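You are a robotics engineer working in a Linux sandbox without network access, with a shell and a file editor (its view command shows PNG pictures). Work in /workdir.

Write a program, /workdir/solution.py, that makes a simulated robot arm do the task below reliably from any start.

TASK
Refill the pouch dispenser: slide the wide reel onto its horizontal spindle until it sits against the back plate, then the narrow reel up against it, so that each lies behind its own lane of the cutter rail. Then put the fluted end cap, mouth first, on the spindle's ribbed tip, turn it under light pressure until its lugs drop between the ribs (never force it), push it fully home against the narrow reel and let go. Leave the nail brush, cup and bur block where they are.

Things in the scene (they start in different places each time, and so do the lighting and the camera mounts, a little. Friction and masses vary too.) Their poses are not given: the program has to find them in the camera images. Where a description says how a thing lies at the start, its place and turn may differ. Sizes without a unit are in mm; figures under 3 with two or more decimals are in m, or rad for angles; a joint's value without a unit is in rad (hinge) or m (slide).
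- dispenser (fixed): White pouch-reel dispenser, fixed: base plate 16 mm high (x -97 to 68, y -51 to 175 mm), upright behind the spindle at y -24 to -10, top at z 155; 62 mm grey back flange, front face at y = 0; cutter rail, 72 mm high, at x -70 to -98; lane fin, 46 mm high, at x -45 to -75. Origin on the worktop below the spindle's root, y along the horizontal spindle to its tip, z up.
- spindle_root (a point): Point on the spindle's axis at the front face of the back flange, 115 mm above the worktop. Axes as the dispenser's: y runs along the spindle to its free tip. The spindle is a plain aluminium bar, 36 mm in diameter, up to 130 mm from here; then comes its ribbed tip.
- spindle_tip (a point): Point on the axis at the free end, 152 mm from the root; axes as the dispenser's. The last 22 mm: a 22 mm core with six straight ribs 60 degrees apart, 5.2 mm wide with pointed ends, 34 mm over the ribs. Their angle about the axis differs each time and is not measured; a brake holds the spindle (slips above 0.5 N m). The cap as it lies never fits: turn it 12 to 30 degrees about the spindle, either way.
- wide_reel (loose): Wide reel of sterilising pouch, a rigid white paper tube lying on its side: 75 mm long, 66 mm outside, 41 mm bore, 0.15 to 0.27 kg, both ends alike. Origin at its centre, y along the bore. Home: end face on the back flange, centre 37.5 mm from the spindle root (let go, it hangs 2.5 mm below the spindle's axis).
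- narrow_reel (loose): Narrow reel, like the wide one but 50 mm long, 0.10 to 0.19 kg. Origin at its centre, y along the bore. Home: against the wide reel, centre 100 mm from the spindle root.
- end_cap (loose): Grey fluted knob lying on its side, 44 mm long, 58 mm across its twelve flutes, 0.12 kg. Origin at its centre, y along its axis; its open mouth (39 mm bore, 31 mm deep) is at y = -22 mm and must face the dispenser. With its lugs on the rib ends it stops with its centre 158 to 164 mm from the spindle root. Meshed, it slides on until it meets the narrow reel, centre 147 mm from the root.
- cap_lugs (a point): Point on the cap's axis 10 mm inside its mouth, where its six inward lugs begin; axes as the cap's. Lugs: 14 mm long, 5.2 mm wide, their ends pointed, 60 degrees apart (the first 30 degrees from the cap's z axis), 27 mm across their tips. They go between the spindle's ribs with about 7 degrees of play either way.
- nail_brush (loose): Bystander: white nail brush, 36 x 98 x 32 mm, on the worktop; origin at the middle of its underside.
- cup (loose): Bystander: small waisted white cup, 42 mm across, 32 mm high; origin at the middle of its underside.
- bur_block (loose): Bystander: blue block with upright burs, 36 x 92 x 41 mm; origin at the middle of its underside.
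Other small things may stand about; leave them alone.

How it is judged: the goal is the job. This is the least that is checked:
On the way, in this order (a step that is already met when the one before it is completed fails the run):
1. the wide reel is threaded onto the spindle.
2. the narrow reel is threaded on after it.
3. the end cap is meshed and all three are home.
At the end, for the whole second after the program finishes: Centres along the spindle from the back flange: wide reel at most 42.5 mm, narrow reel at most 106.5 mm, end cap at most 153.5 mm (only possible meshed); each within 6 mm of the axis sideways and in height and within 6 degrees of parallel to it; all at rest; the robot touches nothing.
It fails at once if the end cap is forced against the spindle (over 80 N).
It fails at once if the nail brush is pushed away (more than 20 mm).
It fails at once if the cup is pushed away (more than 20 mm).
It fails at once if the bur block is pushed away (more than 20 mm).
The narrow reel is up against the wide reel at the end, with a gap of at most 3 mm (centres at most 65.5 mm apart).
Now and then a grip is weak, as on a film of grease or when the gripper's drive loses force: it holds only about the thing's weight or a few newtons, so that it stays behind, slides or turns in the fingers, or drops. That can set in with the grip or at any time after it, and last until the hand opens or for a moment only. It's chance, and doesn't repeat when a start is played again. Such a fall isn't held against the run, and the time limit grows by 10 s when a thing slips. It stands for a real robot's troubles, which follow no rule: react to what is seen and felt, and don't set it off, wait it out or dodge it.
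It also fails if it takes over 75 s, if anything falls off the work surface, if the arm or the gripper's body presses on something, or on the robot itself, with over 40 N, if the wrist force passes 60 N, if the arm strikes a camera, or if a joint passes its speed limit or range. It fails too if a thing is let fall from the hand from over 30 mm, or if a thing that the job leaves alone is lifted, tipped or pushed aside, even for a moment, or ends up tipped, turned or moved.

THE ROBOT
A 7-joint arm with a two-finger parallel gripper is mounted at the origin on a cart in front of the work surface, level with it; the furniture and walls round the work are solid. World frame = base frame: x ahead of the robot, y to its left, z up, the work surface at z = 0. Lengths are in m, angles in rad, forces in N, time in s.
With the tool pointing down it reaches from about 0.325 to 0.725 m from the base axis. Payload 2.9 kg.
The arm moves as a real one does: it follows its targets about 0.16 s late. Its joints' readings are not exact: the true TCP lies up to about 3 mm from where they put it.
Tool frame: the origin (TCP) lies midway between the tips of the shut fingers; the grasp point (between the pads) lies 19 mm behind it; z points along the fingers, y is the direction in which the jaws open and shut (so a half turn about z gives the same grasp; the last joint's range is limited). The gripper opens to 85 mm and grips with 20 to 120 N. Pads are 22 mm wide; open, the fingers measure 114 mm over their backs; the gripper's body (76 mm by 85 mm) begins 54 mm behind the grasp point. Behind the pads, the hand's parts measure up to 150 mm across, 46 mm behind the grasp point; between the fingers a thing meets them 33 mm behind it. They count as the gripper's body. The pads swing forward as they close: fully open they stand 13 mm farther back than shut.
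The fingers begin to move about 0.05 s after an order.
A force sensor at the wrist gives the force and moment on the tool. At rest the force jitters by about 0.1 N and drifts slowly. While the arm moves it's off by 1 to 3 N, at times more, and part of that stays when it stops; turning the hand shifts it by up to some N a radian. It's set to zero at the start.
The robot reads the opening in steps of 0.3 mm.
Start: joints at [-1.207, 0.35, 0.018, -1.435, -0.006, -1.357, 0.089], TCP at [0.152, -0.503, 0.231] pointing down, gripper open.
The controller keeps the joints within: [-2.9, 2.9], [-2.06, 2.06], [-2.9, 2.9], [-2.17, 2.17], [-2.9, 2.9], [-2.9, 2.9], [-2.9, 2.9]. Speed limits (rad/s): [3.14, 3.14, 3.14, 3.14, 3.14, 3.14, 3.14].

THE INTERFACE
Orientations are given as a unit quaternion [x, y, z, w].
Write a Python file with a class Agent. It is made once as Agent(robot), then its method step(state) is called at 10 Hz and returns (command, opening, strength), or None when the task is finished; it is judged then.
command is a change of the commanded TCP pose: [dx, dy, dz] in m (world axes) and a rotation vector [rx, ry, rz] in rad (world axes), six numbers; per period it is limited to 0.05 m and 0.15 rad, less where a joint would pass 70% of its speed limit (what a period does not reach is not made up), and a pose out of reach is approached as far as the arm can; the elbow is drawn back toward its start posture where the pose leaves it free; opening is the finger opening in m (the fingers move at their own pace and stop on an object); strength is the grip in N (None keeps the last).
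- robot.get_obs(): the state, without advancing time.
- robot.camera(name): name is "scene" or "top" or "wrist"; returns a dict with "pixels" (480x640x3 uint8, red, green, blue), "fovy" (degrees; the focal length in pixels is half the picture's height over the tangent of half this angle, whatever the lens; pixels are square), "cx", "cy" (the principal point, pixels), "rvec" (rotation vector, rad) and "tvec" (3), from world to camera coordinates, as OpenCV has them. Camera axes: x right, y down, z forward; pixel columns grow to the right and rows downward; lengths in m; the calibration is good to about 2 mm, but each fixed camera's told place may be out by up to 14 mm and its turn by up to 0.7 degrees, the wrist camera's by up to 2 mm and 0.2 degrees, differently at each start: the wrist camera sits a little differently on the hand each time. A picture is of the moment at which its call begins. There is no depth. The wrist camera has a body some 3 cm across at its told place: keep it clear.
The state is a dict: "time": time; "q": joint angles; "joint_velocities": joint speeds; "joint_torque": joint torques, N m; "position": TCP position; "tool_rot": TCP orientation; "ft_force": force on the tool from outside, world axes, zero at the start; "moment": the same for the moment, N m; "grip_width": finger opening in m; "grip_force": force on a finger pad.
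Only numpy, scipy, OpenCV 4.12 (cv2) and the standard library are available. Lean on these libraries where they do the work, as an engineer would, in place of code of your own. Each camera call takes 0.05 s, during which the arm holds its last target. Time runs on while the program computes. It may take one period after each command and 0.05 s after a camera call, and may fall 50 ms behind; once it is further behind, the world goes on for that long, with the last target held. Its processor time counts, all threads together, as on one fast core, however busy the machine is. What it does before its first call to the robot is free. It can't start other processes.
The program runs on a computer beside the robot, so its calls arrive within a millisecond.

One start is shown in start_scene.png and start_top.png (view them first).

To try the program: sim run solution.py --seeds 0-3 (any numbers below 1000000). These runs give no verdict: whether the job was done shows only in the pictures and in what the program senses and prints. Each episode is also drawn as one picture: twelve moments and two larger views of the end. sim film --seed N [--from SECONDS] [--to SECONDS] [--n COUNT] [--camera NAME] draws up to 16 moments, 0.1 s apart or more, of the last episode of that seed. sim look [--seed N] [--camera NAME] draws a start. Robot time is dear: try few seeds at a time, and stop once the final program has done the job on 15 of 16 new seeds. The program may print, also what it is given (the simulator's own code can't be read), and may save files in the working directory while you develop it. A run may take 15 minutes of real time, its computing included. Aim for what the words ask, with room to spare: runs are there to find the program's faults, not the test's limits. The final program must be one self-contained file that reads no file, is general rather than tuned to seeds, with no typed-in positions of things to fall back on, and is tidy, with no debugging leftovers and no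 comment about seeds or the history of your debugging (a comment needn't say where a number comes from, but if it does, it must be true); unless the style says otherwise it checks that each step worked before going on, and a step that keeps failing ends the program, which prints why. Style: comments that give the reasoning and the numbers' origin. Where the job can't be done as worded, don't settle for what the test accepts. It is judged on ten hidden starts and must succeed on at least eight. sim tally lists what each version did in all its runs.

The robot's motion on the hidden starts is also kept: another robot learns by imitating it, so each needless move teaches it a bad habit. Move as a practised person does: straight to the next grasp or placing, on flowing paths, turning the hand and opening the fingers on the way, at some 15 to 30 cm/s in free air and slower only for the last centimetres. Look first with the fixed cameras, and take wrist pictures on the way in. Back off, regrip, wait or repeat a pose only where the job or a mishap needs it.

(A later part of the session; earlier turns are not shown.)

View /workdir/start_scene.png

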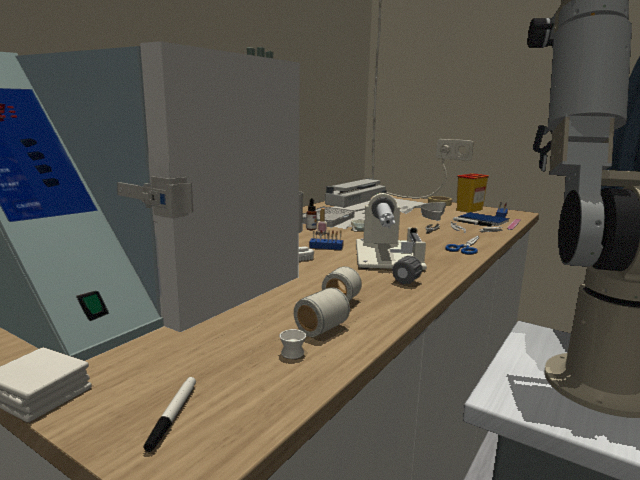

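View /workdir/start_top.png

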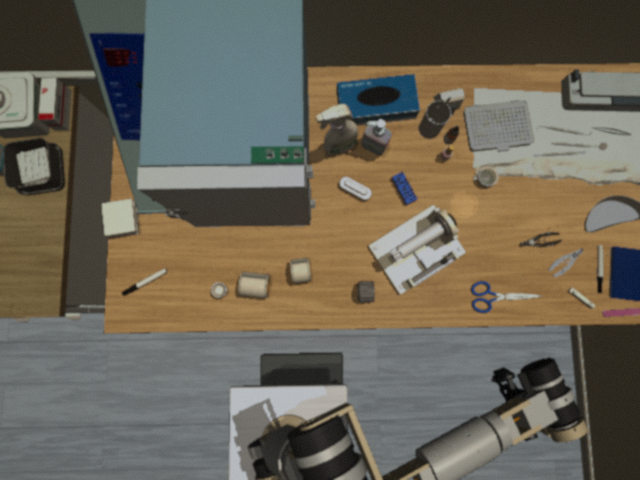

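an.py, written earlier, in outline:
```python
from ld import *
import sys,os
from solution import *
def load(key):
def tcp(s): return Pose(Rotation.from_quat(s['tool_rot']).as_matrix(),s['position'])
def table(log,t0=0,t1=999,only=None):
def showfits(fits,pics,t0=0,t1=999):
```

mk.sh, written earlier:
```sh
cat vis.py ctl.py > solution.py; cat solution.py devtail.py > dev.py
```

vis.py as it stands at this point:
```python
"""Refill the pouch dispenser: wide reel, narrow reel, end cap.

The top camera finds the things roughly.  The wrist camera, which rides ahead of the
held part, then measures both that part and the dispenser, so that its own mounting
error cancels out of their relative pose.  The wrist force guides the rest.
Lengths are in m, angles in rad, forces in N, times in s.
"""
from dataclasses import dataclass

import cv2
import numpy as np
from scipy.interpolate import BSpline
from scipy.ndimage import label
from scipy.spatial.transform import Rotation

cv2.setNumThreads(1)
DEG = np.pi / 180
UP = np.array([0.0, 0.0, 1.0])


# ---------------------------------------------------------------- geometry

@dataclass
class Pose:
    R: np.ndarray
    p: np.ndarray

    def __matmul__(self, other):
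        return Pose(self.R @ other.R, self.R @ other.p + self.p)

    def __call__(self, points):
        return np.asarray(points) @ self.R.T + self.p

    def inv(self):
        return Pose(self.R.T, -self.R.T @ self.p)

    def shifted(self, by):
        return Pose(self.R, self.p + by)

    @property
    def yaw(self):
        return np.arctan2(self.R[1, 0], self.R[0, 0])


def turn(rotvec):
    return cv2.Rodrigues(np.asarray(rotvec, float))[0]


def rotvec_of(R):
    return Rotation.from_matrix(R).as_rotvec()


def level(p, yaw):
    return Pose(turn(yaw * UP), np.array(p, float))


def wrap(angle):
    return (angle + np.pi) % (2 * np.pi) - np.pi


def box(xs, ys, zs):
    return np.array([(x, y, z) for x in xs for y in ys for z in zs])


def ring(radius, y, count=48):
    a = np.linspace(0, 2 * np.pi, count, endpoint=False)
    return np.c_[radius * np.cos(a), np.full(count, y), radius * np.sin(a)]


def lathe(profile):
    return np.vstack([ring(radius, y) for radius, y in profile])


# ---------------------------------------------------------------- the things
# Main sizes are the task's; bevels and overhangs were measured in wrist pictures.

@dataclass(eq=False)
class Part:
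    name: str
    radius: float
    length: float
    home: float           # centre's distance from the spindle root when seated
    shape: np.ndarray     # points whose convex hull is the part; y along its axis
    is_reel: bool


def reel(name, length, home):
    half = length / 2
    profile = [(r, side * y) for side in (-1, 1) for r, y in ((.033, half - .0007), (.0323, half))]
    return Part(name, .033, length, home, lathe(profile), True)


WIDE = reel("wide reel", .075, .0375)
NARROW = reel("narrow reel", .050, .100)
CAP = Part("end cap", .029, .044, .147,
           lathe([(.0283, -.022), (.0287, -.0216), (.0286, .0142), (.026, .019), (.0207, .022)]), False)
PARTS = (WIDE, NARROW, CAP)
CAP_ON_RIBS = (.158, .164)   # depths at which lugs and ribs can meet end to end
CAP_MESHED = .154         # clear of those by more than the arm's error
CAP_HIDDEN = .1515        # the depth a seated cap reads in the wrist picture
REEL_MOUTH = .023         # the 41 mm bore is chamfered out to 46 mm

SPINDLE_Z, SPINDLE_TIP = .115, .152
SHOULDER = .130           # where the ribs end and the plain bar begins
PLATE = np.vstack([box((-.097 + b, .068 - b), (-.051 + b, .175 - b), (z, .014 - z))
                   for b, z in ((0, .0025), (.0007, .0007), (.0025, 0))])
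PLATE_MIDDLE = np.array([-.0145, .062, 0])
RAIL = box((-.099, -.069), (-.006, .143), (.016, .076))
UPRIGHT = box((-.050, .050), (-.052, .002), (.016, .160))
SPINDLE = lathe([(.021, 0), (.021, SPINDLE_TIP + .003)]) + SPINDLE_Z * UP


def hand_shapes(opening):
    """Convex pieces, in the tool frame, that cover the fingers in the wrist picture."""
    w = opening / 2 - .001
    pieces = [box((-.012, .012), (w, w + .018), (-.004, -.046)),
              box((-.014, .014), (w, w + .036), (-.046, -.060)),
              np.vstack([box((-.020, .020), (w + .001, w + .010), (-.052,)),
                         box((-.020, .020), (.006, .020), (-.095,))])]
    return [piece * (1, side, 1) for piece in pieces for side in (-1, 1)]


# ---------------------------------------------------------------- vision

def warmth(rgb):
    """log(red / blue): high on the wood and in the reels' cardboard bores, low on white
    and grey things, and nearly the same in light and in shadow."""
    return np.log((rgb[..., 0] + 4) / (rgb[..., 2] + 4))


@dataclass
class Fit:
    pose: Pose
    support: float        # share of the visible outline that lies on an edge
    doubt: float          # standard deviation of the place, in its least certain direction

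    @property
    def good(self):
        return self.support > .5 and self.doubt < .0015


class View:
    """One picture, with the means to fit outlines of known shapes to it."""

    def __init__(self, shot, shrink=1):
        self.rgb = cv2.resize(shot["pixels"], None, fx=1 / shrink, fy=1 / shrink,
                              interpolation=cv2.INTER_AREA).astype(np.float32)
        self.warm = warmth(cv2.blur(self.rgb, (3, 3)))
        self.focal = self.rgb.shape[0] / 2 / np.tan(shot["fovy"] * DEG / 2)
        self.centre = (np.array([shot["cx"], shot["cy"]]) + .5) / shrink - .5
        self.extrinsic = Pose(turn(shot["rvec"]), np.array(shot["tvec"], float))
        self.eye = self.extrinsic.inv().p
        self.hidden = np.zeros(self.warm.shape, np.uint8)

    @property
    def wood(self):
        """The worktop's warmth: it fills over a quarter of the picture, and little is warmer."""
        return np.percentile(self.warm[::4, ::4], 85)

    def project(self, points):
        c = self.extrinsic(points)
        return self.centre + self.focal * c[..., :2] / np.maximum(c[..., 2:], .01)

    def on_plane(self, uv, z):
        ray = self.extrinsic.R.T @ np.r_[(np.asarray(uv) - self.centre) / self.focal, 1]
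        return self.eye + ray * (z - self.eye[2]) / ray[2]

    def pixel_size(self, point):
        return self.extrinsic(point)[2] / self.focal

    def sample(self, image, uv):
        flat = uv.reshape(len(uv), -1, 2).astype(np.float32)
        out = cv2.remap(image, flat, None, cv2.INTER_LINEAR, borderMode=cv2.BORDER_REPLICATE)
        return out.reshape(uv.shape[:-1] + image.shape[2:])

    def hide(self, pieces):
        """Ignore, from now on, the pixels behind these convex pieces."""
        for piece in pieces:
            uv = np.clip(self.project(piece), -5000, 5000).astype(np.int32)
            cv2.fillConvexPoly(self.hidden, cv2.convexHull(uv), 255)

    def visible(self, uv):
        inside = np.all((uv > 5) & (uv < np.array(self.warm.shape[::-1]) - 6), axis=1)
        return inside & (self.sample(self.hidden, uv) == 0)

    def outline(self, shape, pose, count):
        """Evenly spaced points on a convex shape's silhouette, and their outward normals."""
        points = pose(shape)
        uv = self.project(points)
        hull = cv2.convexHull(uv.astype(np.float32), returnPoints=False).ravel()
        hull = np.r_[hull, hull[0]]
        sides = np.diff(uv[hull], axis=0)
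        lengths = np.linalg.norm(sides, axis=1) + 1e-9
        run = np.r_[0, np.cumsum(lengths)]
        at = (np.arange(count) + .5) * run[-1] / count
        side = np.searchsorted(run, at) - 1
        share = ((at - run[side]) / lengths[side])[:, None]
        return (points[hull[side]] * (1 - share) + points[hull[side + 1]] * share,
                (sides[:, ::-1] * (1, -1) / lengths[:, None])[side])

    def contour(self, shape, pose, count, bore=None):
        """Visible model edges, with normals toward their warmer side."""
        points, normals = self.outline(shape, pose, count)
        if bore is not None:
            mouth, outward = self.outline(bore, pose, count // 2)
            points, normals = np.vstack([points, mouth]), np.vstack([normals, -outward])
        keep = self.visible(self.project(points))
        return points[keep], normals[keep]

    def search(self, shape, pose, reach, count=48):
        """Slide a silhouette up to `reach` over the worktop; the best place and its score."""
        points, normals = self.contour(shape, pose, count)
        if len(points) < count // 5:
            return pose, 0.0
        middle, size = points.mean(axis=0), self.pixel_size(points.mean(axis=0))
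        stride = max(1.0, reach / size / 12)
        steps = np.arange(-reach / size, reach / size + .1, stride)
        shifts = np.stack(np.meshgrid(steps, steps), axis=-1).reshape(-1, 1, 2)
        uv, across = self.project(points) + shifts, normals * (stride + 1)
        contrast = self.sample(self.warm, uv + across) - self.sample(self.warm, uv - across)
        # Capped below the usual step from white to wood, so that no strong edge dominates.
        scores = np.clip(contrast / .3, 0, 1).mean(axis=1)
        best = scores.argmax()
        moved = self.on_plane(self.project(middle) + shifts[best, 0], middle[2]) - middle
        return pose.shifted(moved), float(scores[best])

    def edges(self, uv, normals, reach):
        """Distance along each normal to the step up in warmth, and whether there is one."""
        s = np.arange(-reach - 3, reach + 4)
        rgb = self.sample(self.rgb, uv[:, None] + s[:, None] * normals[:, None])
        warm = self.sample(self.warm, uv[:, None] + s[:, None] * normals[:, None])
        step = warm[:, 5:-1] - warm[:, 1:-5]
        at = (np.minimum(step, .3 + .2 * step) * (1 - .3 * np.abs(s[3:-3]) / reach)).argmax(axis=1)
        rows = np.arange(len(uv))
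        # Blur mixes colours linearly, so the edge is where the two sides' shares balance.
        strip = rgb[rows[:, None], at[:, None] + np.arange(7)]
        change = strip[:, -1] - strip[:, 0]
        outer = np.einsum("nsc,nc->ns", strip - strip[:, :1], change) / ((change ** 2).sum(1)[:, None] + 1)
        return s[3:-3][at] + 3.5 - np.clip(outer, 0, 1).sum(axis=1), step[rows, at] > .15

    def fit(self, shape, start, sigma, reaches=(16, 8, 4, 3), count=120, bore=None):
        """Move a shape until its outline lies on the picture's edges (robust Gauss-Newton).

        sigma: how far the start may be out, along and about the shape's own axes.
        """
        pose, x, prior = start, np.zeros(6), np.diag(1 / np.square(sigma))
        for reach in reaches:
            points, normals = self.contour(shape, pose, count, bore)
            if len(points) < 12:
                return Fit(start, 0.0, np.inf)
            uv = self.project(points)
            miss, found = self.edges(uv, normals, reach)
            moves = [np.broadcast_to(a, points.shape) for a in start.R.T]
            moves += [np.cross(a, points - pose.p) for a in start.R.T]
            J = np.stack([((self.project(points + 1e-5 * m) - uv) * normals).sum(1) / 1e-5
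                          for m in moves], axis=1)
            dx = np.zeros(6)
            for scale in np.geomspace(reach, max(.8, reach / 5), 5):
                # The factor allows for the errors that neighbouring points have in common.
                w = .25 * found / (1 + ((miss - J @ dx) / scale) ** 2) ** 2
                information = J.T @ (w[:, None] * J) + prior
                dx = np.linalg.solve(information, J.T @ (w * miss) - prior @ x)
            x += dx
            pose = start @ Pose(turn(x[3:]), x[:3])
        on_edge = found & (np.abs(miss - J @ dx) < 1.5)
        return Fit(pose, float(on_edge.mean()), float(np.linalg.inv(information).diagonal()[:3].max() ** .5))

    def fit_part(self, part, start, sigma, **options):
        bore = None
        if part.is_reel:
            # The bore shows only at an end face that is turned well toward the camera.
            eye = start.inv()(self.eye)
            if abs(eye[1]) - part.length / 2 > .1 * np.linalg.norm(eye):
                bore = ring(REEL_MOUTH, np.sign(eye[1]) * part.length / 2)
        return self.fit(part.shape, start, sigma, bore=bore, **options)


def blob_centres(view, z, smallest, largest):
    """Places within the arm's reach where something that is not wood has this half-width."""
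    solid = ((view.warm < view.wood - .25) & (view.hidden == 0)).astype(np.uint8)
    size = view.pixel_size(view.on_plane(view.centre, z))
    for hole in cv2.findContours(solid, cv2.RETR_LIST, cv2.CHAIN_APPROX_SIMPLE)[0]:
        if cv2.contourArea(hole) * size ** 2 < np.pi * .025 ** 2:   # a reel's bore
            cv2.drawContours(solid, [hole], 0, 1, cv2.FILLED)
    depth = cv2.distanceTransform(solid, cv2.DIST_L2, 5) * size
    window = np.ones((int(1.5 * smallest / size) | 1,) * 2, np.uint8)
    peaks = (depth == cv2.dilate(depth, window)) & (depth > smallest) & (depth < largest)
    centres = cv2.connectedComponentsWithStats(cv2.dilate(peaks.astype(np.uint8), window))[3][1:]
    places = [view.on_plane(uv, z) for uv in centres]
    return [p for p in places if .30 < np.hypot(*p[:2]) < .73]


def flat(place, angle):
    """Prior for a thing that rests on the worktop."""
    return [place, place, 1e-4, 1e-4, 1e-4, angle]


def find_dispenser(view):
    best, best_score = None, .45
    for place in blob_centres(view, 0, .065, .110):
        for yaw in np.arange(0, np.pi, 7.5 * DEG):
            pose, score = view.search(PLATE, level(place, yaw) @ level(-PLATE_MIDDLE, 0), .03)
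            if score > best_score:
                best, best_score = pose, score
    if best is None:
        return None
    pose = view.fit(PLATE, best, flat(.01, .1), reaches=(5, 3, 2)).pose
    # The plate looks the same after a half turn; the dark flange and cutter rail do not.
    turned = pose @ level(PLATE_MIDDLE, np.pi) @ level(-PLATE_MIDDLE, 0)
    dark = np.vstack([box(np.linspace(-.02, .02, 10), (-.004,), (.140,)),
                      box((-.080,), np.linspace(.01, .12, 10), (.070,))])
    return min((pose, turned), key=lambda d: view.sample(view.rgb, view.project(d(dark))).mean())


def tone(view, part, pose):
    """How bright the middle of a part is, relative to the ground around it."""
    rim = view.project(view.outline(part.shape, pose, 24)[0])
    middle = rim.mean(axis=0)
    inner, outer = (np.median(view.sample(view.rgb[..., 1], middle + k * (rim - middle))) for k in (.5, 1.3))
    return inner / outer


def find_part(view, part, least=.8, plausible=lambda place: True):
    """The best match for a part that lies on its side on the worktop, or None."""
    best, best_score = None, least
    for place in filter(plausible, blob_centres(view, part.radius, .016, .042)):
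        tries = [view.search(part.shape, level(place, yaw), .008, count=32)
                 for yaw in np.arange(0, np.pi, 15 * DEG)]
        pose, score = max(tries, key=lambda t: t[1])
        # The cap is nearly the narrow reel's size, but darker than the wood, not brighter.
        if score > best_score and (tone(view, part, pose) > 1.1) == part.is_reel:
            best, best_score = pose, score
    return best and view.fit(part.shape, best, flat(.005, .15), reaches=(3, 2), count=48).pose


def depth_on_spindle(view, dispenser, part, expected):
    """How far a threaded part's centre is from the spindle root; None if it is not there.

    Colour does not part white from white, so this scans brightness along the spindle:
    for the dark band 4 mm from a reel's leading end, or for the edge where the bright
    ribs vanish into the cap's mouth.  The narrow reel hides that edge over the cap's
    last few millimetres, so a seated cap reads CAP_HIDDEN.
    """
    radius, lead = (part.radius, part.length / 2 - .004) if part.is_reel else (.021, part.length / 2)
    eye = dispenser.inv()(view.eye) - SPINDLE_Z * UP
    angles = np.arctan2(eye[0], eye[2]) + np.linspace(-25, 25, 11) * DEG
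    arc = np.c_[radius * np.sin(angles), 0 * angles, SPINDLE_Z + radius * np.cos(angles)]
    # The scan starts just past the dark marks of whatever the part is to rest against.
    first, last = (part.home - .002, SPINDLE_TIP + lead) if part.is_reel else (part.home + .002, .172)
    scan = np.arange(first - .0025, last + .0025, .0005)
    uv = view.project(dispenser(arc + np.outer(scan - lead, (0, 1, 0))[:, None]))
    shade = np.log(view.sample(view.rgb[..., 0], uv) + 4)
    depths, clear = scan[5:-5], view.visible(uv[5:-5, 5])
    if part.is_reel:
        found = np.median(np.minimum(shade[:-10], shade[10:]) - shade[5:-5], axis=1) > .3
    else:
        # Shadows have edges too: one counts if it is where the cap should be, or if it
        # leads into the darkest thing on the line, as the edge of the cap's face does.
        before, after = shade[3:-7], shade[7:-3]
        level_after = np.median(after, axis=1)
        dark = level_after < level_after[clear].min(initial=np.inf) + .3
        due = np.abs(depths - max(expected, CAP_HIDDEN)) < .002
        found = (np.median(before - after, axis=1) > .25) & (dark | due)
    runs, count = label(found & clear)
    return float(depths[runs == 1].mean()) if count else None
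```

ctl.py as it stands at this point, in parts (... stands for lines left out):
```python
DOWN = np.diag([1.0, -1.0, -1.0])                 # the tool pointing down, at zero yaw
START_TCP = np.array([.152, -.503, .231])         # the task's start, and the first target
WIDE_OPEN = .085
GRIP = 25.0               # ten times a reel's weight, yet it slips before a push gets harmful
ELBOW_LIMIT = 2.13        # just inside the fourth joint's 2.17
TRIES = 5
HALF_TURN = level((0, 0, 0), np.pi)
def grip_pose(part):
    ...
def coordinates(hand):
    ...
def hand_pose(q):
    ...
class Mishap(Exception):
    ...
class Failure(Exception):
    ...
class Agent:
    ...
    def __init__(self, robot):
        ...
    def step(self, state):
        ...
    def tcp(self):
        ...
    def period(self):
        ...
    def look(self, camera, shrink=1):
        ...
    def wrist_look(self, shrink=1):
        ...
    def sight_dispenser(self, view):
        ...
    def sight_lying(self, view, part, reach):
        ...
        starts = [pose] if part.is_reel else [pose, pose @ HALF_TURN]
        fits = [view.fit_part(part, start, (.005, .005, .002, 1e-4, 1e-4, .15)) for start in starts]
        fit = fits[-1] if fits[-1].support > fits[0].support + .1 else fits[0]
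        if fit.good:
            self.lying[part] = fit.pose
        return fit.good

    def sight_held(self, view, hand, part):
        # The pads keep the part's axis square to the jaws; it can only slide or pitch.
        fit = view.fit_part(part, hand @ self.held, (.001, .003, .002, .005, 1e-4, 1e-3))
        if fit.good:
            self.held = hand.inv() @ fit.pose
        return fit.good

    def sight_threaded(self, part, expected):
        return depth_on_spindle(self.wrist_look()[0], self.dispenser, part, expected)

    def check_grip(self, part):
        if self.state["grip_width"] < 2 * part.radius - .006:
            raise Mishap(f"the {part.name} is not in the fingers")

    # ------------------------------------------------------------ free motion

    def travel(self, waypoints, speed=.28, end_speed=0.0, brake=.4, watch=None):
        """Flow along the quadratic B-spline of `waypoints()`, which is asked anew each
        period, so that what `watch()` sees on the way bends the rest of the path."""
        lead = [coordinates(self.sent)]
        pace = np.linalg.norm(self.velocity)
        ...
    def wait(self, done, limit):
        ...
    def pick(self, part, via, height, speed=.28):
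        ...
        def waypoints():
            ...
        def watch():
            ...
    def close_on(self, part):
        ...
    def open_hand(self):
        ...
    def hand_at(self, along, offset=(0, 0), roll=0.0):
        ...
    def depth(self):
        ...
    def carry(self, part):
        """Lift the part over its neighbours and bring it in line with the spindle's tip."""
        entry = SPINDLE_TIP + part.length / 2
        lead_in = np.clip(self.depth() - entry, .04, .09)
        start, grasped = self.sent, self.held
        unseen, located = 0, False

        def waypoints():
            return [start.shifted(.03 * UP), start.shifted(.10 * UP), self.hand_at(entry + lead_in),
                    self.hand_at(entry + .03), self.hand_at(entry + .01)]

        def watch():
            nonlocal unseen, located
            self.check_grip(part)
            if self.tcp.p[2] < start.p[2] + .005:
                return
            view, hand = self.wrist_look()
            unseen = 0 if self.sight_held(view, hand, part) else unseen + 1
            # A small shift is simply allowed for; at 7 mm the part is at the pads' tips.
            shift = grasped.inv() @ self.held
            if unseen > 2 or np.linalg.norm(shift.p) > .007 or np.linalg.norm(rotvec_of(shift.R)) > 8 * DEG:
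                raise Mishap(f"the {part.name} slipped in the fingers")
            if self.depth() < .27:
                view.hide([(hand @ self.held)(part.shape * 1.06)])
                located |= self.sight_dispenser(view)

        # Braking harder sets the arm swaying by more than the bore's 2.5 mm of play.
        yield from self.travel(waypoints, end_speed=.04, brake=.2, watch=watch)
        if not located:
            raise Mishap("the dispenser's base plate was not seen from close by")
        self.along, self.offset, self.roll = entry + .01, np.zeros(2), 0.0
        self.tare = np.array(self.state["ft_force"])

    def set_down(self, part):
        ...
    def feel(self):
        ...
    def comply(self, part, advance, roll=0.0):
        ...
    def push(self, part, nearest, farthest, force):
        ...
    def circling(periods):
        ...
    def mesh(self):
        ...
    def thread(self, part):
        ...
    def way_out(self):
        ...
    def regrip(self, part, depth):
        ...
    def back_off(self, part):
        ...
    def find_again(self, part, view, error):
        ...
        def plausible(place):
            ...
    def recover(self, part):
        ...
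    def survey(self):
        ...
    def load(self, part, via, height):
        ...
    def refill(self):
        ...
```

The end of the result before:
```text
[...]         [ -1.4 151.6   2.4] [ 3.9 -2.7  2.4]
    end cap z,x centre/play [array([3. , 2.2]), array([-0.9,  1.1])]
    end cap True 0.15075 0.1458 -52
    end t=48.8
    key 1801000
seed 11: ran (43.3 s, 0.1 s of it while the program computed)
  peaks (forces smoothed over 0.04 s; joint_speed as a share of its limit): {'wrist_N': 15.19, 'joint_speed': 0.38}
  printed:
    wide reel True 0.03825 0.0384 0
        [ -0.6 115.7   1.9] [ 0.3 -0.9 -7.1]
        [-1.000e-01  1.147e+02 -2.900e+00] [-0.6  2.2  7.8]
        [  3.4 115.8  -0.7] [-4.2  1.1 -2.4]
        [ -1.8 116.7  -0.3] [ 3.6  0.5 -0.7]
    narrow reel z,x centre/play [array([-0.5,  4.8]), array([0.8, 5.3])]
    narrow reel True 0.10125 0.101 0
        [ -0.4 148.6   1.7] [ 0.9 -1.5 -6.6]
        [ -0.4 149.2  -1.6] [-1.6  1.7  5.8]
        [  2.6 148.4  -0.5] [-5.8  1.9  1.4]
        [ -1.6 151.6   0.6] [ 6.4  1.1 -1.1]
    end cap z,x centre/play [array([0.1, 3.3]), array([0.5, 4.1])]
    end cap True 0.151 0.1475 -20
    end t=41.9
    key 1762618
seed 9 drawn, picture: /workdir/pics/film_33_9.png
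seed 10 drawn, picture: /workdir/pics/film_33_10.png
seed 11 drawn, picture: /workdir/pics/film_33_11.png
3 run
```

```bash
cd /workdir; python3 - <<'E'
from an import *
for k in sorted(glob.glob('data/run_*')):
    k=k.split('_')[1];log,fits,pics=load(k);z={};
    seq=[(n,P[1][2]*1000,pics[i]['state']['time'],su,len(sh)) for i,n,sh,P,su,do in fits]
    o=[]
    for a,b in zip(seq,seq[1:]+[('x',0,999)]):
        if b[2]-a[2]>.6 and a[0] in('sight_lying','sight_dispenser'): o.append('%s %.1f(%.2f)'%(a[0][6],a[1]-(0 if a[0][6]=='d' else 33 if a[4]==192 else 29),a[3]))
    print(k,*o[:8])
log,fits,pics=load(1818628);showfits(fits,pics,11,17)
log,fits,pics=load(1801000);showfits(fits,pics,12,22);table(log,13.3,19);table(log,44,49)
E
```

```text
1743537 l -0.6(0.93) d -1.9(1.00) l -0.6(0.92) d -1.9(0.99) l -0.7(0.56) d -1.7(0.90)
1762618 l -2.9(0.93) d -2.0(0.99) l -3.2(0.99) d -1.8(0.97) l -3.9(0.58) d -1.9(0.84)
1763872 d -1.2(1.00) l 0.1(0.93) d -1.0(0.99) l 0.6(0.98) d -0.9(1.00) l 0.2(0.57) d -0.8(0.88)
1771740 d -1.3(0.99) l -0.9(0.88) d -1.3(0.98) l -1.2(0.96) d -1.3(0.99) l -1.7(0.58) d -1.3(0.91)
1784942 d -1.7(1.00) l -0.1(0.93) d -0.8(0.99) l 0.0(0.98) d -0.9(1.00) l 0.1(0.58) d -0.8(0.92)
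1786535 d -2.2(0.87) l -2.9(0.99) d -3.9(0.98) l -2.8(0.99) d -3.9(0.99) l -2.6(0.58) d -3.6(0.96)
1797856 d -1.5(0.92) l -1.6(0.98) d -2.1(0.99) l -1.4(1.00) d -2.1(0.99) l -1.2(0.59) d -1.9(0.88)
1801000 d -2.1(0.99) l -2.2(0.97) d -2.9(0.98) l -2.5(0.99) l -2.6(0.96) d -2.9(0.97) l -2.4(0.58) d -2.7(0.94)
1803141 d -0.8(1.00) l -0.3(0.95) d -0.9(0.98) l -0.3(0.98) d -0.9(0.98) l -0.9(0.59) d -0.7(0.86)
1805405 d -2.0(1.00) l -1.8(0.97) d -2.9(0.98) l -2.0(0.97) d -2.7(1.00) l -1.7(0.61) d -2.7(0.92)
1807722 d 0.0(0.99) l -0.7(0.96) d -0.9(0.98) l -0.2(1.00) d -0.9(0.98) l 0.1(0.62) d -0.9(0.82)
1818628 d -1.7(1.00) l -1.9(0.89) d -1.1(0.99) l -1.2(1.00) d -1.3(0.99) l -1.5(0.58) d -1.6(0.87)
1833822 d -1.8(1.00) l -1.8(0.91) d -1.8(0.95) l -1.9(1.00) d -2.2(0.97) l -2.1(0.57) d -1.9(0.86)
29 12.55 sight_lying [ 464.1 -108.2   32.9] -30.2 sup 1.00 doubt 0.85
30 12.70 sight_lying [ 463.8 -108.1   32.8] -30.1 sup 0.99 doubt 0.60
31 12.85 sight_lying [ 463.4 -108.2   32.3] -30.1 sup 0.99 doubt 0.58
32 13.00 sight_lying [ 463.4 -108.4   32.1] -29.9 sup 0.99 doubt 0.53
33 13.15 sight_lying [ 463.2 -108.8   31.8] -30.0 sup 0.99 doubt 0.46
34 13.30 sight_lying [ 463.2 -109.1   31.8] -30.0 sup 1.00 doubt 0.35
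35 14.45 sight_held [  1.2   0.5 -14.5] pitch -0.0 sup 0.96 doubt 0.57
36 14.60 sight_held [  1.3   0.5 -14.6] pitch -0.1 sup 0.98 doubt 0.55
37 14.75 sight_held [  1.3   0.5 -14.7] pitch -0.1 sup 0.97 doubt 0.53
38 14.90 sight_held [  1.3   0.5 -14.7] pitch -0.1 sup 0.97 doubt 0.55
39 15.05 sight_held [  1.2   0.5 -14.7] pitch -0.1 sup 0.96 doubt 0.55
40 15.20 sight_held [  1.3   0.6 -14.7] pitch -0.2 sup 0.96 doubt 0.54
41 15.35 sight_held [  1.2   0.5 -14.8] pitch -0.2 sup 0.97 doubt 0.57
42 15.50 sight_held [  1.2   0.5 -14.8] pitch -0.1 sup 0.96 doubt 0.54
43 15.65 sight_held [  1.2   0.5 -14.7] pitch -0.1 sup 0.99 doubt 0.52
44 15.80 sight_held [  1.2   0.5 -14.7] pitch -0.2 sup 0.91 doubt 0.54
45 15.95 sight_held [  1.1   0.5 -14.8] pitch -0.1 sup 0.89 doubt 0.55
46 16.10 sight_held [  1.1   0.5 -14.9] pitch -0.1 sup 0.79 doubt 0.74
47 16.25 sight_held [  1.1   0.4 -14.7] pitch -0.2 sup 0.79 doubt 0.77
47 16.25 sight_dispenser [ 450.7 -345.1   -1.1] 40.83 sup 1.00 doubt 1.97
48 16.40 sight_held [  1.    0.4 -14.7] pitch -0.1 sup 0.82 doubt 0.58
48 16.40 sight_dispenser [ 451.  -344.9   -1.3] 40.82 sup 0.97 doubt 0.86
49 16.55 sight_held [  1.1   0.4 -14.9] pitch -0.0 sup 0.93 doubt 0.60
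49 16.55 sight_dispenser [ 451.  -344.8   -1.2] 40.83 sup 0.96 doubt 0.55
50 16.70 sight_held [  1.1   0.4 -14.6] pitch -0.1 sup 0.97 doubt 0.53
50 16.70 sight_dispenser [ 451.  -344.5   -1.3] 40.83 sup 0.99 doubt 0.50
51 16.85 sight_held [  1.1   0.4 -14.9] pitch -0.0 sup 0.90 doubt 0.55
51 16.85 sight_dispenser [ 451.1 -344.4   -1.4] 40.83 sup 0.99 doubt 0.48
52 17.00 sight_held [  1.1   0.4 -14.5] pitch -0.1 sup 0.97 doubt 0.55
52 17.00 sight_dispenser [ 451.2 -344.2   -1.3] 40.84 sup 0.99 doubt 0.47
32 12.71 sight_held [  1.5  -1.3 -14.7] pitch -0.0 sup 0.96 doubt 0.58
33 12.86 sight_held [  1.5  -1.4 -14.6] pitch -0.1 sup 0.96 doubt 0.57
34 13.01 sight_held [  1.4  -1.3 -14.9] pitch -0.1 sup 0.95 doubt 0.57
35 13.16 sight_held [  1.3  -1.5 -14.4] pitch -0.2 sup 0.98 doubt 0.52
36 13.31 sight_held [  1.4  -1.4 -14.8] pitch -0.2 sup 0.97 doubt 0.59
37 13.46 sight_held [  1.4  -1.5 -14.2] pitch -0.3 sup 0.93 doubt 0.54
38 13.61 sight_held [  1.4  -1.6 -14.6] pitch -0.3 sup 0.97 doubt 0.56
39 13.76 sight_held [  1.4  -1.5 -14.6] pitch -0.4 sup 0.96 doubt 0.55
39 13.76 sight_dispenser [ 496.8 -302.7   -2.9] 28.31 sup 0.97 doubt 1.97
40 13.91 sight_held [  1.4  -1.5 -14.6] pitch -0.5 sup 0.97 doubt 0.58
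40 13.91 sight_dispenser [ 496.6 -302.4   -2.9] 28.29 sup 0.96 doubt 1.97
41 14.06 sight_held [  1.4  -1.5 -14.7] pitch -0.4 sup 0.97 doubt 0.57
41 14.06 sight_dispenser [ 496.5 -302.2   -3.2] 28.28 sup 0.97 doubt 0.73
42 14.21 sight_held [  0.9  -1.2 -10.5] pitch -0.5 sup 0.41 doubt 0.79
42 14.21 sight_dispenser [ 496.3 -301.9   -2.9] 28.26 sup 0.97 doubt 0.52
43 14.36 sight_held [  0.9  -1.3 -10.8] pitch -0.5 sup 0.43 doubt 0.77
43 14.36 sight_dispenser [ 496.3 -301.7   -2.9] 28.26 sup 0.99 doubt 0.49
44 14.51 sight_held [  0.9  -1.2 -10.4] pitch -0.5 sup 0.42 doubt 0.76
45 17.26 sight_lying [ 492.7 -152.4   30.4] -15.0 sup 0.96 doubt 0.39
46 18.21 sight_held [ -0.6  -1.3 -14.4] pitch -0.1 sup 0.95 doubt 0.61
47 18.36 sight_held [ -0.6  -1.4 -14.4] pitch -0.2 sup 0.96 doubt 0.59
48 18.51 sight_held [ -0.7  -1.5 -14.3] pitch -0.2 sup 0.96 doubt 0.59
49 18.66 sight_held [ -0.8  -1.5 -14.1] pitch -0.3 sup 0.95 doubt 0.59
50 18.81 sight_held [ -0.8  -1.4 -14.3] pitch -0.3 sup 0.98 doubt 0.55
51 18.96 sight_held [ -0.8  -1.4 -14.5] pitch -0.2 sup 0.98 doubt 0.55
52 19.11 sight_held [ -0.7  -1.6 -14.2] pitch -0.4 sup 0.97 doubt 0.56
53 19.26 sight_held [ -0.7  -1.5 -14.3] pitch -0.5 sup 0.96 doubt 0.53
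54 19.41 sight_held [ -0.7  -1.5 -14.4] pitch -0.6 sup 0.97 doubt 0.60
54 19.41 sight_dispenser [ 496.5 -302.5   -2.9] 28.24 sup 0.98 doubt 1.97
55 19.56 sight_held [ -0.7  -1.6 -14.5] pitch -0.6 sup 0.95 doubt 0.55
55 19.56 sight_dispenser [ 496.4 -302.2   -3.2] 28.25 sup 0.98 doubt 0.67
56 19.71 sight_held [ -0.7  -1.6 -14.4] pitch -0.6 sup 0.96 doubt 0.59
56 19.71 sight_dispenser [ 496.3 -301.9   -3. ] 28.25 sup 0.99 doubt 0.51
57 19.86 sight_held [ -0.7  -1.6 -14.4] pitch -0.6 sup 0.97 doubt 0.54
57 19.86 sight_dispenser [ 496.4 -301.7   -2.9] 28.27 sup 0.99 doubt 0.48
58 20.01 sight_held [ -0.7  -1.6 -14.5] pitch -0.6 sup 0.97 doubt 0.55
58 20.01 sight_dispenser [ 496.5 -301.7   -3. ] 28.3 sup 0.98 doubt 0.48
59 20.16 sight_held [ -0.7  -1.6 -14.3] pitch -0.6 sup 0.97 doubt 0.53
59 20.16 sight_dispenser [ 496.6 -301.6   -2.9] 28.31 sup 0.97 doubt 0.48
13.36 load/carry/travel      p   57.5  279.5  120.2 cmd    0.0 off  0.0  0.0 roll   0.0 F   0.5   0.9   0.1 w 65.3 g 30 cpu 17 
13.51 load/carry/travel      p   49.2  275.6  125.3 cmd    0.0 off  0.0  0.0 roll   0.0 F   0.5   0.7   0.2 w 65.3 g 30 cpu 15 
13.66 load/carry/travel      p   36.0  273.3  125.2 cmd    0.0 off  0.0  0.0 roll   0.0 F   0.7   0.2  -0.3 w 65.3 g 30 cpu 13 
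13.81 load/carry/travel      p   24.4  269.7  122.9 cmd    0.0 off  0.0  0.0 roll   0.0 F  -0.1   0.1  -0.3 w 65.3 g 30 cpu 17 
13.96 load/carry/travel      p   14.2  264.5  120.3 cmd    0.0 off  0.0  0.0 roll   0.0 F   0.2   1.0  -0.5 w 65.3 g 30 cpu 23 
14.11 load/carry/travel      p    5.5  256.2  119.8 cmd    0.0 off  0.0  0.0 roll   0.0 F   0.5   0.3   1.0 w 65.6 g 17 cpu 17 
14.26 load/carry/travel      p    1.3  241.8  118.6 cmd    0.0 off  0.0  0.0 roll   0.0 F   0.9   0.3  -0.3 w 65.0 g 36 cpu 19 
14.41 load/carry/travel      p   -0.3  224.5  117.6 cmd    0.0 off  0.0  0.0 roll   0.0 F  -0.2   0.7  -0.3 w 65.0 g 36 cpu 24 
14.56 ecover/set_down/travel p   -1.2  207.7  116.5 cmd    0.0 off  0.0  0.0 roll   0.0 F   0.4   0.4  -0.3 w 65.0 g 36 cpu 17 
14.66 ecover/set_down/travel p   -2.6  198.5  116.0 cmd    0.0 off  0.0  0.0 roll   0.0 F   0.8  -0.0  -0.5 w 65.0 g 36 cpu 0 
14.76 ecover/set_down/travel p   -2.7  195.5  116.1 cmd    0.0 off  0.0  0.0 roll   0.0 F  -0.4  -0.5  -0.5 w 65.0 g 36 cpu 0 
14.86 ecover/set_down/travel p    3.5  197.7  116.6 cmd    0.0 off  0.0  0.0 roll   0.0 F   1.2   0.0  -0.7 w 65.0 g 36 cpu 0 
14.96 ecover/set_down/travel p    8.1  201.7  117.2 cmd    0.0 off  0.0  0.0 roll   0.0 F   0.5   0.3  -0.4 w 65.0 g 36 cpu 0 
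15.06 ecover/set_down/travel p   12.6  206.4  117.4 cmd    0.0 off  0.0  0.0 roll   0.0 F   0.5   0.2   0.2 w 65.0 g 36 cpu 0 
15.16 ecover/set_down/travel p   18.5  212.0  118.2 cmd    0.0 off  0.0  0.0 roll   0.0 F   0.7  -0.0  -0.7 w 65.0 g 36 cpu 1 
15.26 ecover/set_down/travel p   24.9  218.5  120.1 cmd    0.0 off  0.0  0.0 roll   0.0 F   0.0   1.1  -0.6 w 65.0 g 36 cpu 0 
15.36 ecover/set_down/travel p   30.3  226.1  121.5 cmd    0.0 off  0.0  0.0 roll   0.0 F   0.4   0.2   0.0 w 65.0 g 36 cpu 1 
15.46 ecover/set_down/travel p   35.7  233.8  122.9 cmd    0.0 off  0.0  0.0 roll   0.0 F   0.0   0.7   0.3 w 65.0 g 36 cpu 0 
15.56 ecover/set_down/travel p   41.1  241.5  124.0 cmd    0.0 off  0.0  0.0 roll   0.0 F   1.0  -0.1  -0.6 w 65.0 g 36 cpu 1 
15.66 ecover/set_down/travel p   46.5  249.3  124.7 cmd    0.0 off  0.0  0.0 roll   0.0 F   0.4   0.4  -0.0 w 65.0 g 36 cpu 1 
15.76 ecover/set_down/travel p   51.6  257.5  124.7 cmd    0.0 off  0.0  0.0 roll   0.0 F   0.3  -0.3   0.6 w 65.0 g 36 cpu 0 
15.86 ecover/set_down/travel p   56.3  265.7  123.5 cmd    0.0 off  0.0  0.0 roll   0.0 F   0.9  -0.2  -0.4 w 65.0 g 36 cpu 0 
15.96 ecover/set_down/travel p   61.7  272.9  121.3 cmd    0.0 off  0.0  0.0 roll   0.0 F   0.5   0.2   0.1 w 65.0 g 36 cpu 1 
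16.06 ecover/set_down/travel p   67.6  279.3  118.2 cmd    0.0 off  0.0  0.0 roll   0.0 F   0.5   0.1   1.0 w 65.0 g 36 cpu 0 
16.16 ecover/set_down/travel p   70.2  282.5  110.8 cmd    0.0 off  0.0  0.0 roll   0.0 F   1.1  -0.6   0.3 w 65.0 g 36 cpu 0 
16.26 ecover/set_down/travel p   68.6  283.0   98.8 cmd    0.0 off  0.0  0.0 roll   0.0 F   0.6  -0.1   0.4 w 65.0 g 36 cpu 1 
16.36 ecover/set_down/travel p   67.8  283.5   84.4 cmd    0.0 off  0.0  0.0 roll   0.0 F  -0.1   0.3   0.1 w 65.0 g 36 cpu 1 
16.46 ecover/set_down/travel p   67.0  283.1   71.2 cmd    0.0 off  0.0  0.0 roll   0.0 F   0.6  -0.0  -0.1 w 65.0 g 36 cpu 1 
16.56 load/recover/set_down  p   66.3  283.2   60.3 cmd    0.0 off  0.0  0.0 roll   0.0 F   0.4   0.4  -0.2 w 65.0 g 36 cpu 0 
16.66 load/recover/set_down  p   66.1  283.4   53.1 cmd    0.0 off  0.0  0.0 roll   0.0 F   0.3   0.2  -0.3 w 65.0 g 36 cpu 0 
16.76 load/recover/set_down  p   66.1  283.4   48.4 cmd    0.0 off  0.0  0.0 roll   0.0 F   0.5   0.3   0.0 w 65.0 g 36 cpu 0 
16.86 load/recover/set_down  p   66.0  283.5   44.8 cmd    0.0 off  0.0  0.0 roll   0.0 F   0.3   0.2   0.2 w 65.0 g 36 cpu 0 
16.96 load/recover/set_down  p   65.9  283.7   41.7 cmd    0.0 off  0.0  0.0 roll   0.0 F   0.2  -0.2  -0.3 w 65.0 g 36 cpu 0 
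17.06 et_down/open_hand/wait p   65.9  286.0   25.7 cmd    0.0 off  0.0  0.0 roll   0.0 F   0.1   0.4   5.3 w 65.0 g 37 cpu 0 
17.16 et_down/open_hand/wait p   66.0  286.2   24.6 cmd    0.0 off  0.0  0.0 roll   0.0 F   0.2   0.2   1.2 w 70.7 g 0 cpu 0 
17.31 load/pick/travel       p   65.7  287.2   24.2 cmd    0.0 off  0.0  0.0 roll   0.0 F   0.4   0.6   1.6 w 84.9 g 0 cpu 17 
17.41 load/pick/travel       p   65.8  287.2   24.1 cmd    0.0 off  0.0  0.0 roll   0.0 F   0.2   0.2   2.0 w 84.9 g 0 cpu 1 
17.51 oad/pick/close_on/wait p   66.5  286.4   22.2 cmd    0.0 off  0.0  0.0 roll   0.0 F   0.6   0.4   1.0 w 84.9 g 0 cpu 0 
17.61 load/pick/close_on     p   66.6  285.6   20.3 cmd    0.0 off  0.0  0.0 roll   0.0 F   0.0   0.2   1.1 w 84.9 g 0 cpu 0 
17.71 oad/pick/close_on/wait p   66.6  285.1   19.4 cmd    0.0 off  0.0  0.0 roll   0.0 F   0.2   0.1   1.5 w 79.3 g 0 cpu 0 
17.81 oad/pick/close_on/wait p   66.5  285.3   19.0 cmd    0.0 off  0.0  0.0 roll   0.0 F  -3.1   3.4   4.3 w 65.9 g 3 cpu 0 
17.91 load/carry/travel      p   67.7  285.0   33.2 cmd    0.0 off  0.0  0.0 roll   0.0 F   0.4  -0.1   8.2 w 65.3 g 31 cpu 2 
18.01 load/carry/travel      p   67.8  285.1   33.2 cmd    0.0 off  0.0  0.0 roll   0.0 F   0.2   0.2   8.2 w 65.3 g 31 cpu 0 
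18.11 load/carry/travel      p   67.4  285.5   33.3 cmd    0.0 off  0.0  0.0 roll   0.0 F   1.7  -0.9   0.7 w 65.3 g 30 cpu 1 
18.26 load/carry/travel      p   64.5  288.1   44.4 cmd    0.0 off  0.0  0.0 roll   0.0 F  -0.2   0.5  -0.6 w 65.3 g 30 cpu 14 
18.41 load/carry/travel      p   67.0  285.6   65.9 cmd    0.0 off  0.0  0.0 roll   0.0 F   0.6   0.9  -0.2 w 65.3 g 30 cpu 17 
18.56 load/carry/travel      p   67.4  285.5   88.9 cmd    0.0 off  0.0  0.0 roll   0.0 F  -0.6   0.2  -0.2 w 65.3 g 30 cpu 13 
18.71 load/carry/travel      p   66.7  286.2  107.4 cmd    0.0 off  0.0  0.0 roll   0.0 F   0.5   0.6  -0.1 w 65.3 g 30 cpu 16 
18.86 load/carry/travel      p   61.3  284.0  119.5 cmd    0.0 off  0.0  0.0 roll   0.0 F   1.0   1.0  -1.4 w 65.3 g 30 cpu 18 
44.06 load/thread/probe      p   -0.6  149.3  117.1 cmd  149.0 off -4.2  3.0 roll -52.2 F   2.1  -2.7   5.6 w 57.3 g 36 cpu 0 
44.16 load/thread/probe      p   -0.8  149.5  117.2 cmd  149.0 off -4.8  3.0 roll -52.2 F   3.0  -3.1   4.1 w 57.3 g 36 cpu 0 
44.26 load/thread/probe      p   -1.1  150.7  117.3 cmd  149.0 off -5.4  3.0 roll -52.2 F   3.0  -2.9   3.4 w 57.3 g 35 cpu 0 
44.36 load/thread/probe      p   -1.4  151.6  117.4 cmd  149.0 off -0.9  3.0 roll -52.2 F   3.9  -2.7   2.4 w 57.3 g 35 cpu 0 
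44.46 load/thread/probe      p   -1.6  152.1  117.5 cmd  149.0 off -0.9  3.0 roll -52.2 F   4.0  -2.8   2.1 w 57.3 g 35 cpu 0 
44.56 load/thread/probe      p   -1.6  152.1  117.6 cmd  149.0 off -0.9  3.0 roll -52.2 F   4.5  -1.8   1.9 w 57.3 g 35 cpu 0 
44.66 load/thread/probe      p   -1.6  152.1  117.6 cmd  149.0 off -0.9  3.0 roll -52.2 F   4.8  -1.4   1.8 w 57.3 g 35 cpu 0 
44.76 load/thread/probe      p   -1.6  151.9  117.5 cmd  149.0 off -0.9  3.0 roll -52.2 F   4.2   0.6   2.4 w 57.3 g 35 cpu 0 
44.86 load/thread/probe      p   -1.5  151.8  117.5 cmd  149.0 off -0.9  3.0 roll -52.2 F   3.6   1.6   2.1 w 57.3 g 35 cpu 0 
44.96 load/thread            p   -1.5  151.7  117.6 cmd  150.0 off  0.1  0.0 roll -52.2 F   3.3   2.1   1.2 w 57.3 g 35 cpu 0 
45.06 load/thread            p   -1.4  150.9  117.7 cmd  151.0 off  0.1  0.0 roll -52.2 F   2.7   2.0   1.7 w 57.3 g 35 cpu 0 
45.16 load/thread            p   -1.3  149.3  117.5 cmd  152.0 off  0.2  0.0 roll -52.2 F   2.4   1.7   2.0 w 57.3 g 35 cpu 0 
45.26 load/thread            p   -1.2  148.4  117.5 cmd  153.0 off  0.2  0.0 roll -52.2 F   2.0   1.7   1.3 w 57.3 g 35 cpu 0 
45.36 load/thread            p   -1.2  148.3  117.4 cmd  154.0 off  0.2  0.1 roll -52.2 F   2.2  -0.1   3.4 w 57.3 g 35 cpu 1 
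45.46 load/thread            p   -1.1  148.5  117.2 cmd  155.0 off  0.3  0.3 roll -52.2 F   2.6  -2.8   5.4 w 57.3 g 36 cpu 0 
45.56 load/thread            p   -1.1  149.3  117.1 cmd  156.0 off  0.4  0.6 roll -52.2 F   3.6  -4.6   6.4 w 57.3 g 36 cpu 0 
45.66 load/thread            p   -1.0  150.6  117.0 cmd  157.0 off  0.5  0.8 roll -52.2 F   3.0  -4.3   5.9 w 57.3 g 36 cpu 0 
45.76 load/thread            p   -1.0  151.9  117.0 cmd  158.0 off  0.6  1.0 roll -52.2 F   3.1  -4.0   5.2 w 57.3 g 36 cpu 1 
45.86 load/thread            p   -1.1  153.5  116.9 cmd  159.0 off  0.6  1.2 roll -52.2 F   3.0  -4.2   5.7 w 57.3 g 36 cpu 1 
45.96 load/thread            p   -1.1  155.2  116.8 cmd  155.0 off  0.0 -3.0 roll -52.2 F   2.8  -4.0   6.1 w 57.3 g 36 cpu 0 
46.06 load/thread            p   -1.1  156.3  116.5 cmd  155.0 off  0.0 -3.0 roll -52.2 F   2.2  -3.0   7.1 w 57.3 g 36 cpu 0 
46.16 load/thread            p   -1.2  156.3  116.5 cmd  155.0 off  0.0 -3.0 roll -52.2 F   1.7  -2.5   7.2 w 57.3 g 36 cpu 0 
46.26 load/thread            p   -1.1  156.3  116.2 cmd  155.0 off  0.0 -3.0 roll -52.2 F   1.3  -2.6  11.8 w 57.3 g 36 cpu 0 
46.36 load/thread            p   -1.1  156.2  116.2 cmd  155.0 off  0.0 -3.0 roll -52.2 F   1.0  -1.9  11.9 w 57.3 g 36 cpu 0 
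46.46 oad/thread/thread/push p   -1.1  156.2  116.2 cmd  152.0 off  0.0 -2.5 roll -52.2 F   0.9  -1.1  11.8 w 57.3 g 36 cpu 0 
46.56 oad/thread/thread/push p   -1.0  156.1  116.3 cmd  148.9 off  0.0 -2.0 roll -52.2 F   0.2  -0.1  10.7 w 57.3 g 36 cpu 0 
46.66 oad/thread/thread/push p   -0.9  155.9  116.2 cmd  153.7 off  0.2 -1.3 roll -52.2 F  -1.7   4.6  13.0 w 57.3 g 37 cpu 0 
46.76 oad/thread/thread/push p   -0.8  155.9  116.0 cmd  153.7 off  0.2 -0.3 roll -52.2 F  -2.7   5.7  14.8 w 57.3 g 37 cpu 0 
46.86 oad/thread/thread/push p   -0.9  155.9  116.0 cmd  153.6 off -0.1  0.7 roll -52.2 F  -2.9   5.4  15.1 w 57.3 g 37 cpu 0 
46.96 oad/thread/thread/push p   -0.8  155.9  116.0 cmd  153.5 off -0.8  1.4 roll -52.2 F  -2.7   5.4  15.0 w 57.3 g 37 cpu 0 
47.06 oad/thread/thread/push p   -0.9  156.0  116.1 cmd  151.4 off -0.8  1.9 roll -52.2 F  -1.4   3.8  12.6 w 57.3 g 37 cpu 0 
47.16 oad/thread/thread/push p   -0.9  156.0  116.2 cmd  148.6 off -0.8  2.4 roll -52.2 F  -0.4   2.1  10.9 w 57.3 g 36 cpu 0 
47.26 oad/thread/thread/push p   -1.0  156.1  116.3 cmd  147.2 off -0.8  2.8 roll -52.2 F   0.7   2.1   9.0 w 57.3 g 36 cpu 0 
47.36 oad/thread/thread/push p   -1.0  155.8  116.6 cmd  146.0 off -0.8  3.0 roll -52.2 F   1.5   3.5   4.9 w 57.3 g 36 cpu 0 
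47.46 oad/thread/thread/push p   -1.3  152.0  117.4 cmd  144.8 off -0.8  3.0 roll -52.2 F   1.0   1.4   1.5 w 57.3 g 35 cpu 0 
47.56 oad/thread/thread/push p   -1.5  149.3  117.9 cmd  143.6 off -0.7  3.0 roll -52.2 F   2.7   1.4   0.4 w 57.3 g 35 cpu 0 
47.66 oad/thread/thread/push p   -1.4  147.2  118.0 cmd  142.4 off -0.7  3.0 roll -52.2 F   1.9   1.5   0.7 w 57.3 g 35 cpu 0 
47.76 oad/thread/thread/push p   -1.2  146.0  118.0 cmd  141.2 off -0.7  3.0 roll -52.2 F   0.7   2.8   1.6 w 57.3 g 35 cpu 0 
47.86 oad/thread/thread/push p   -1.1  145.8  118.0 cmd  140.0 off -0.7  3.1 roll -52.2 F  -1.3   5.7   3.2 w 57.3 g 36 cpu 0 
48.01 load/open_hand/wait    p   10.4  148.8  107.1 cmd  140.0 off -0.7  3.1 roll -52.2 F  -3.3  11.1   5.9 w 57.3 g 36 cpu 13 
48.11 load/open_hand/wait    p   10.0  145.0  107.0 cmd  140.0 off -0.7  3.1 roll -52.2 F   1.7  -1.4   1.3 w 63.3 g 0 cpu 0 
48.21 travel                 p    7.5  142.1  107.6 cmd  140.0 off -0.7  3.1 roll -52.2 F   0.1   0.1   1.1 w 76.9 g 0 cpu 0 
48.31 travel                 p    5.3  140.8  107.5 cmd  140.0 off -0.7  3.1 roll -52.2 F  -0.7  -0.6   1.3 w 84.9 g 0 cpu 0 
48.41 travel                 p    5.8  141.3  107.9 cmd  140.0 off -0.7  3.1 roll -52.2 F   0.3  -0.7   0.6 w 84.9 g 0 cpu 1 
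48.51 travel                 p    4.9  147.2  112.3 cmd  140.0 off -0.7  3.1 roll -52.2 F   0.9  -0.2   0.9 w 84.9 g 0 cpu 0 
48.61 travel                 p    0.7  153.1  117.8 cmd  140.0 off -0.7  3.1 roll -52.2 F   0.9   0.2   1.5 w 84.9 g 0 cpu 1 
48.71 travel                 p   -7.4  155.1  121.9 cmd  140.0 off -0.7  3.1 roll -52.2 F   0.1  -0.4   1.1 w 84.9 g 0 cpu 2 
48.81                        p  -13.9  155.4  124.4 cmd  140.0 off -0.7  3.1 roll -52.2 F   0.7  -0.2   1.2 w 84.9 g 0 cpu 0
```

```bash
cd /workdir; python3 - <<'E'
s=open('vis.py').read()
s=s.replace('''PLATE = np.vstack([box((-.097 + b, .068 - b), (-.051 + b, .175 - b), (z, .014 - z))
''','''# The plate's rounded outline as the camera sees it, set true to the spindle by touch.
PLATE = np.vstack([box((-.0976 + b, .0674 - b), (-.051 + b, .1742 - b), (z, .014 - z))
''')
open('vis.py','w').write(s)
s=open('ctl.py').read()
i=s.index("    def sight_held");j=s.index("    def sight_threaded")
s=s[:i]+'''    def sight_held(self, view, hand, part):
        # The pads keep the part's axis square to the jaws; it can only slide or pitch.
        sigma = (.001, .003, .002, .005, 1e-4, 1e-3)
        pose = hand @ self.held
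        fit = view.fit_part(part, pose, sigma)
        if fit.support < .75:
            # Too far to follow from the last picture: try it sagged and pitched.
            starts = [pose @ Pose(turn((pitch * DEG, 0, 0)), -sag * UP)
                      for sag, pitch in ((.003, 0), (.006, 0), (.003, -4), (.003, 4))]
            fit = max([fit] + [view.fit_part(part, start, sigma, reaches=(12, 5, 3)) for start in starts],
                      key=lambda f: f.support)
        if fit.good:
            self.held = hand.inv() @ fit.pose
        return fit.good

'''+s[j:]
s=s.replace('''        self.along, self.offset, self.roll = entry + .01, np.zeros(2), 0.0
''','''        # The jaws centre the part, so what the camera sees off-centre is its own error.
        # Moving it into the offset keeps the aim and makes turns pivot on the true axis.
        self.along, self.offset, self.roll = entry + .01, np.array([self.held.p[1], 0]), 0.0
        self.held = Pose(self.held.R, self.held.p * (1, 0, 1))
''')
open('ctl.py','w').write(s)
E
sh mk.sh; cat > inj.txt <<'E'

_B=Agent
class Agent(_B):
    """Development only: loosens the fingers once, to provoke a drop."""
    n=0;plan=None
    def step(s,st):
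        c=super().step(st)
        if c is None: return c
        if s.plan is None:
            k=round(float(np.sum(s.pics[0]['shot']['tvec']))*1e6);s.plan=PLANS.get(k) or PLANS[k%len([x for x in PLANS if x<100])];print('plan',s.plan)
        pi,kind,val,dur=s.plan;part=PARTS[pi]
        if s.n==0 and s.held is not None and len(s.lying)==3-pi:
            d=s.depth()-part.length/2-SPINDLE_TIP;z=s.tcp(s.held.p)[2]-part.radius
            if (kind=='z' and z>val) or (kind=='d' and z>.07 and d<val): s.n=1;print('inject at',round(st['time'],1),round(d,3),round(z,3))
        if 0<s.n<=dur: s.n+=1;return c[0],2*part.radius+.002,c[2]
        return c
E
(cat dev.py inj.txt; echo "PLANS={1805405:(0,'z',-.01,5),1763872:(1,'z',.04,4),1743537:(2,'d',.1,4),1797856:(1,'d',.02,4),1784942:(0,'d',-.05,30),1803141:(2,'d',.015,4),0:0}") > inj.py; sim run inj.py --seeds 3,5,6,7,8,12
```

```text
seed 3: ran (31.78 s, 0.08 s of it while the program computed)
  peaks (forces smoothed over 0.04 s; joint_speed as a share of its limit): {'wrist_N': 9.55, 'joint_speed': 0.38}
  printed:
    plan (2, 'd', 0.015, 4)
    wide reel True 0.03725 0.0373 0
    narrow reel False 0.09925 0.094 0
    inject at 24.8 0.015 0.086
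    25.4 s: the end cap is not in the fingers
    26.8 s: the end cap is not in the fingers
    27.9 s: the end cap is not in the fingers
    28.9 s: the end cap is not in the fingers
    30.0 s: the end cap is not in the fingers
    Stopped at 30.3 s: the end cap was not seated in 5 tries
    end t=30.3
    key 1803141
seed 5: ran (31.64 s, 0.09 s of it while the program computed)
  peaks (forces smoothed over 0.04 s; joint_speed as a share of its limit): {'wrist_N': 13.9, 'joint_speed': 0.42}
  printed:
    plan (0, 'z', -0.01, 5)
    inject at 4.2 0.193 -0.002
    5.0 s: the wide reel slipped in the fingers
    5.0 s: the wide reel is not in the fingers
    wide reel True 0.0375 0.0378 0
    narrow reel True 0.09925 0.1002 0
    end cap True 0.1505 0.1462 -22
    end t=30.2
    key 1805405
seed 6: ran (18.48 s, 0.08 s of it while the program computed)
  peaks (forces smoothed over 0.04 s; joint_speed as a share of its limit): {'wrist_N': 10.15, 'joint_speed': 0.34}
  printed:
    plan (1, 'z', 0.04, 4)
    wide reel True 0.0375 0.0374 0
    inject at 12.9 0.147 0.058
    13.6 s: the narrow reel slipped in the fingers
    13.8 s: the narrow reel is not in the fingers
    Stopped at 17.0 s: the narrow reel is nowhere to be seen lying on its side
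    end t=17.0
    key 1763872
seed 7: ran (35.98 s, 0.08 s of it while the program computed)
  peaks (forces smoothed over 0.04 s; joint_speed as a share of its limit): {'wrist_N': 8.39, 'joint_speed': 0.4}
  printed:
    plan (2, 'd', 0.1, 4)
    wide reel True 0.03725 0.0373 0
    narrow reel True 0.0995 0.0997 0
    inject at 21.7 0.08 0.088
    21.9 s: the end cap slipped in the fingers
    22.4 s: the end cap is not in the fingers
    25.3 s: the end cap is not where it was seen
    27.8 s: the end cap is not where it was seen
    30.5 s: the end cap is not where it was seen
    33.1 s: the end cap is not where it was seen
    Stopped at 34.5 s: the end cap was not seated in 5 tries
    end t=34.5
    key 1743537
seed 8: ran (25.25 s, 0.1 s of it while the program computed)
  peaks (forces smoothed over 0.04 s; joint_speed as a share of its limit): {'wrist_N': 10.88, 'joint_speed': 0.39}
  printed:
    plan (1, 'd', 0.02, 4)
    wide reel True 0.03775 0.0377 0
    inject at 15.8 0.019 0.081
    16.4 s: the narrow reel is not in the fingers
    16.4 s: the narrow reel is not in the fingers
    20.1 s: the narrow reel is not in the fingers
    20.1 s: the narrow reel is not in the fingers
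    Stopped at 23.8 s: the narrow reel is nowhere to be seen lying on its side
    end t=23.8
    key 1797856
seed 12: ran (47.79 s, 0.09 s of it while the program computed)
  peaks (forces smoothed over 0.04 s; joint_speed as a share of its limit): {'wrist_N': 15.41, 'joint_speed': 0.36}
  printed:
    plan (0, 'd', -0.05, 30)
    inject at 8.4 -0.058 0.081
    wide reel False None 0.0324 0
    10.1 s: the wide reel did not go fully home
    wide reel True 0.03775 0.0376 0
    narrow reel True 0.09975 0.1 0
    end cap True 0.15075 0.1464 -18
    end t=46.3
    key 1784942
seed 3 drawn, picture: /workdir/pics/film_39_3.png
seed 5 drawn, picture: /workdir/pics/film_39_5.png
seed 6 drawn, picture: /workdir/pics/film_39_6.png
seed 7 drawn, picture: /workdir/pics/film_39_7.png
seed 8 drawn, picture: /workdir/pics/film_39_8.png
seed 12 drawn, picture: /workdir/pics/film_39_12.png
6 run
```

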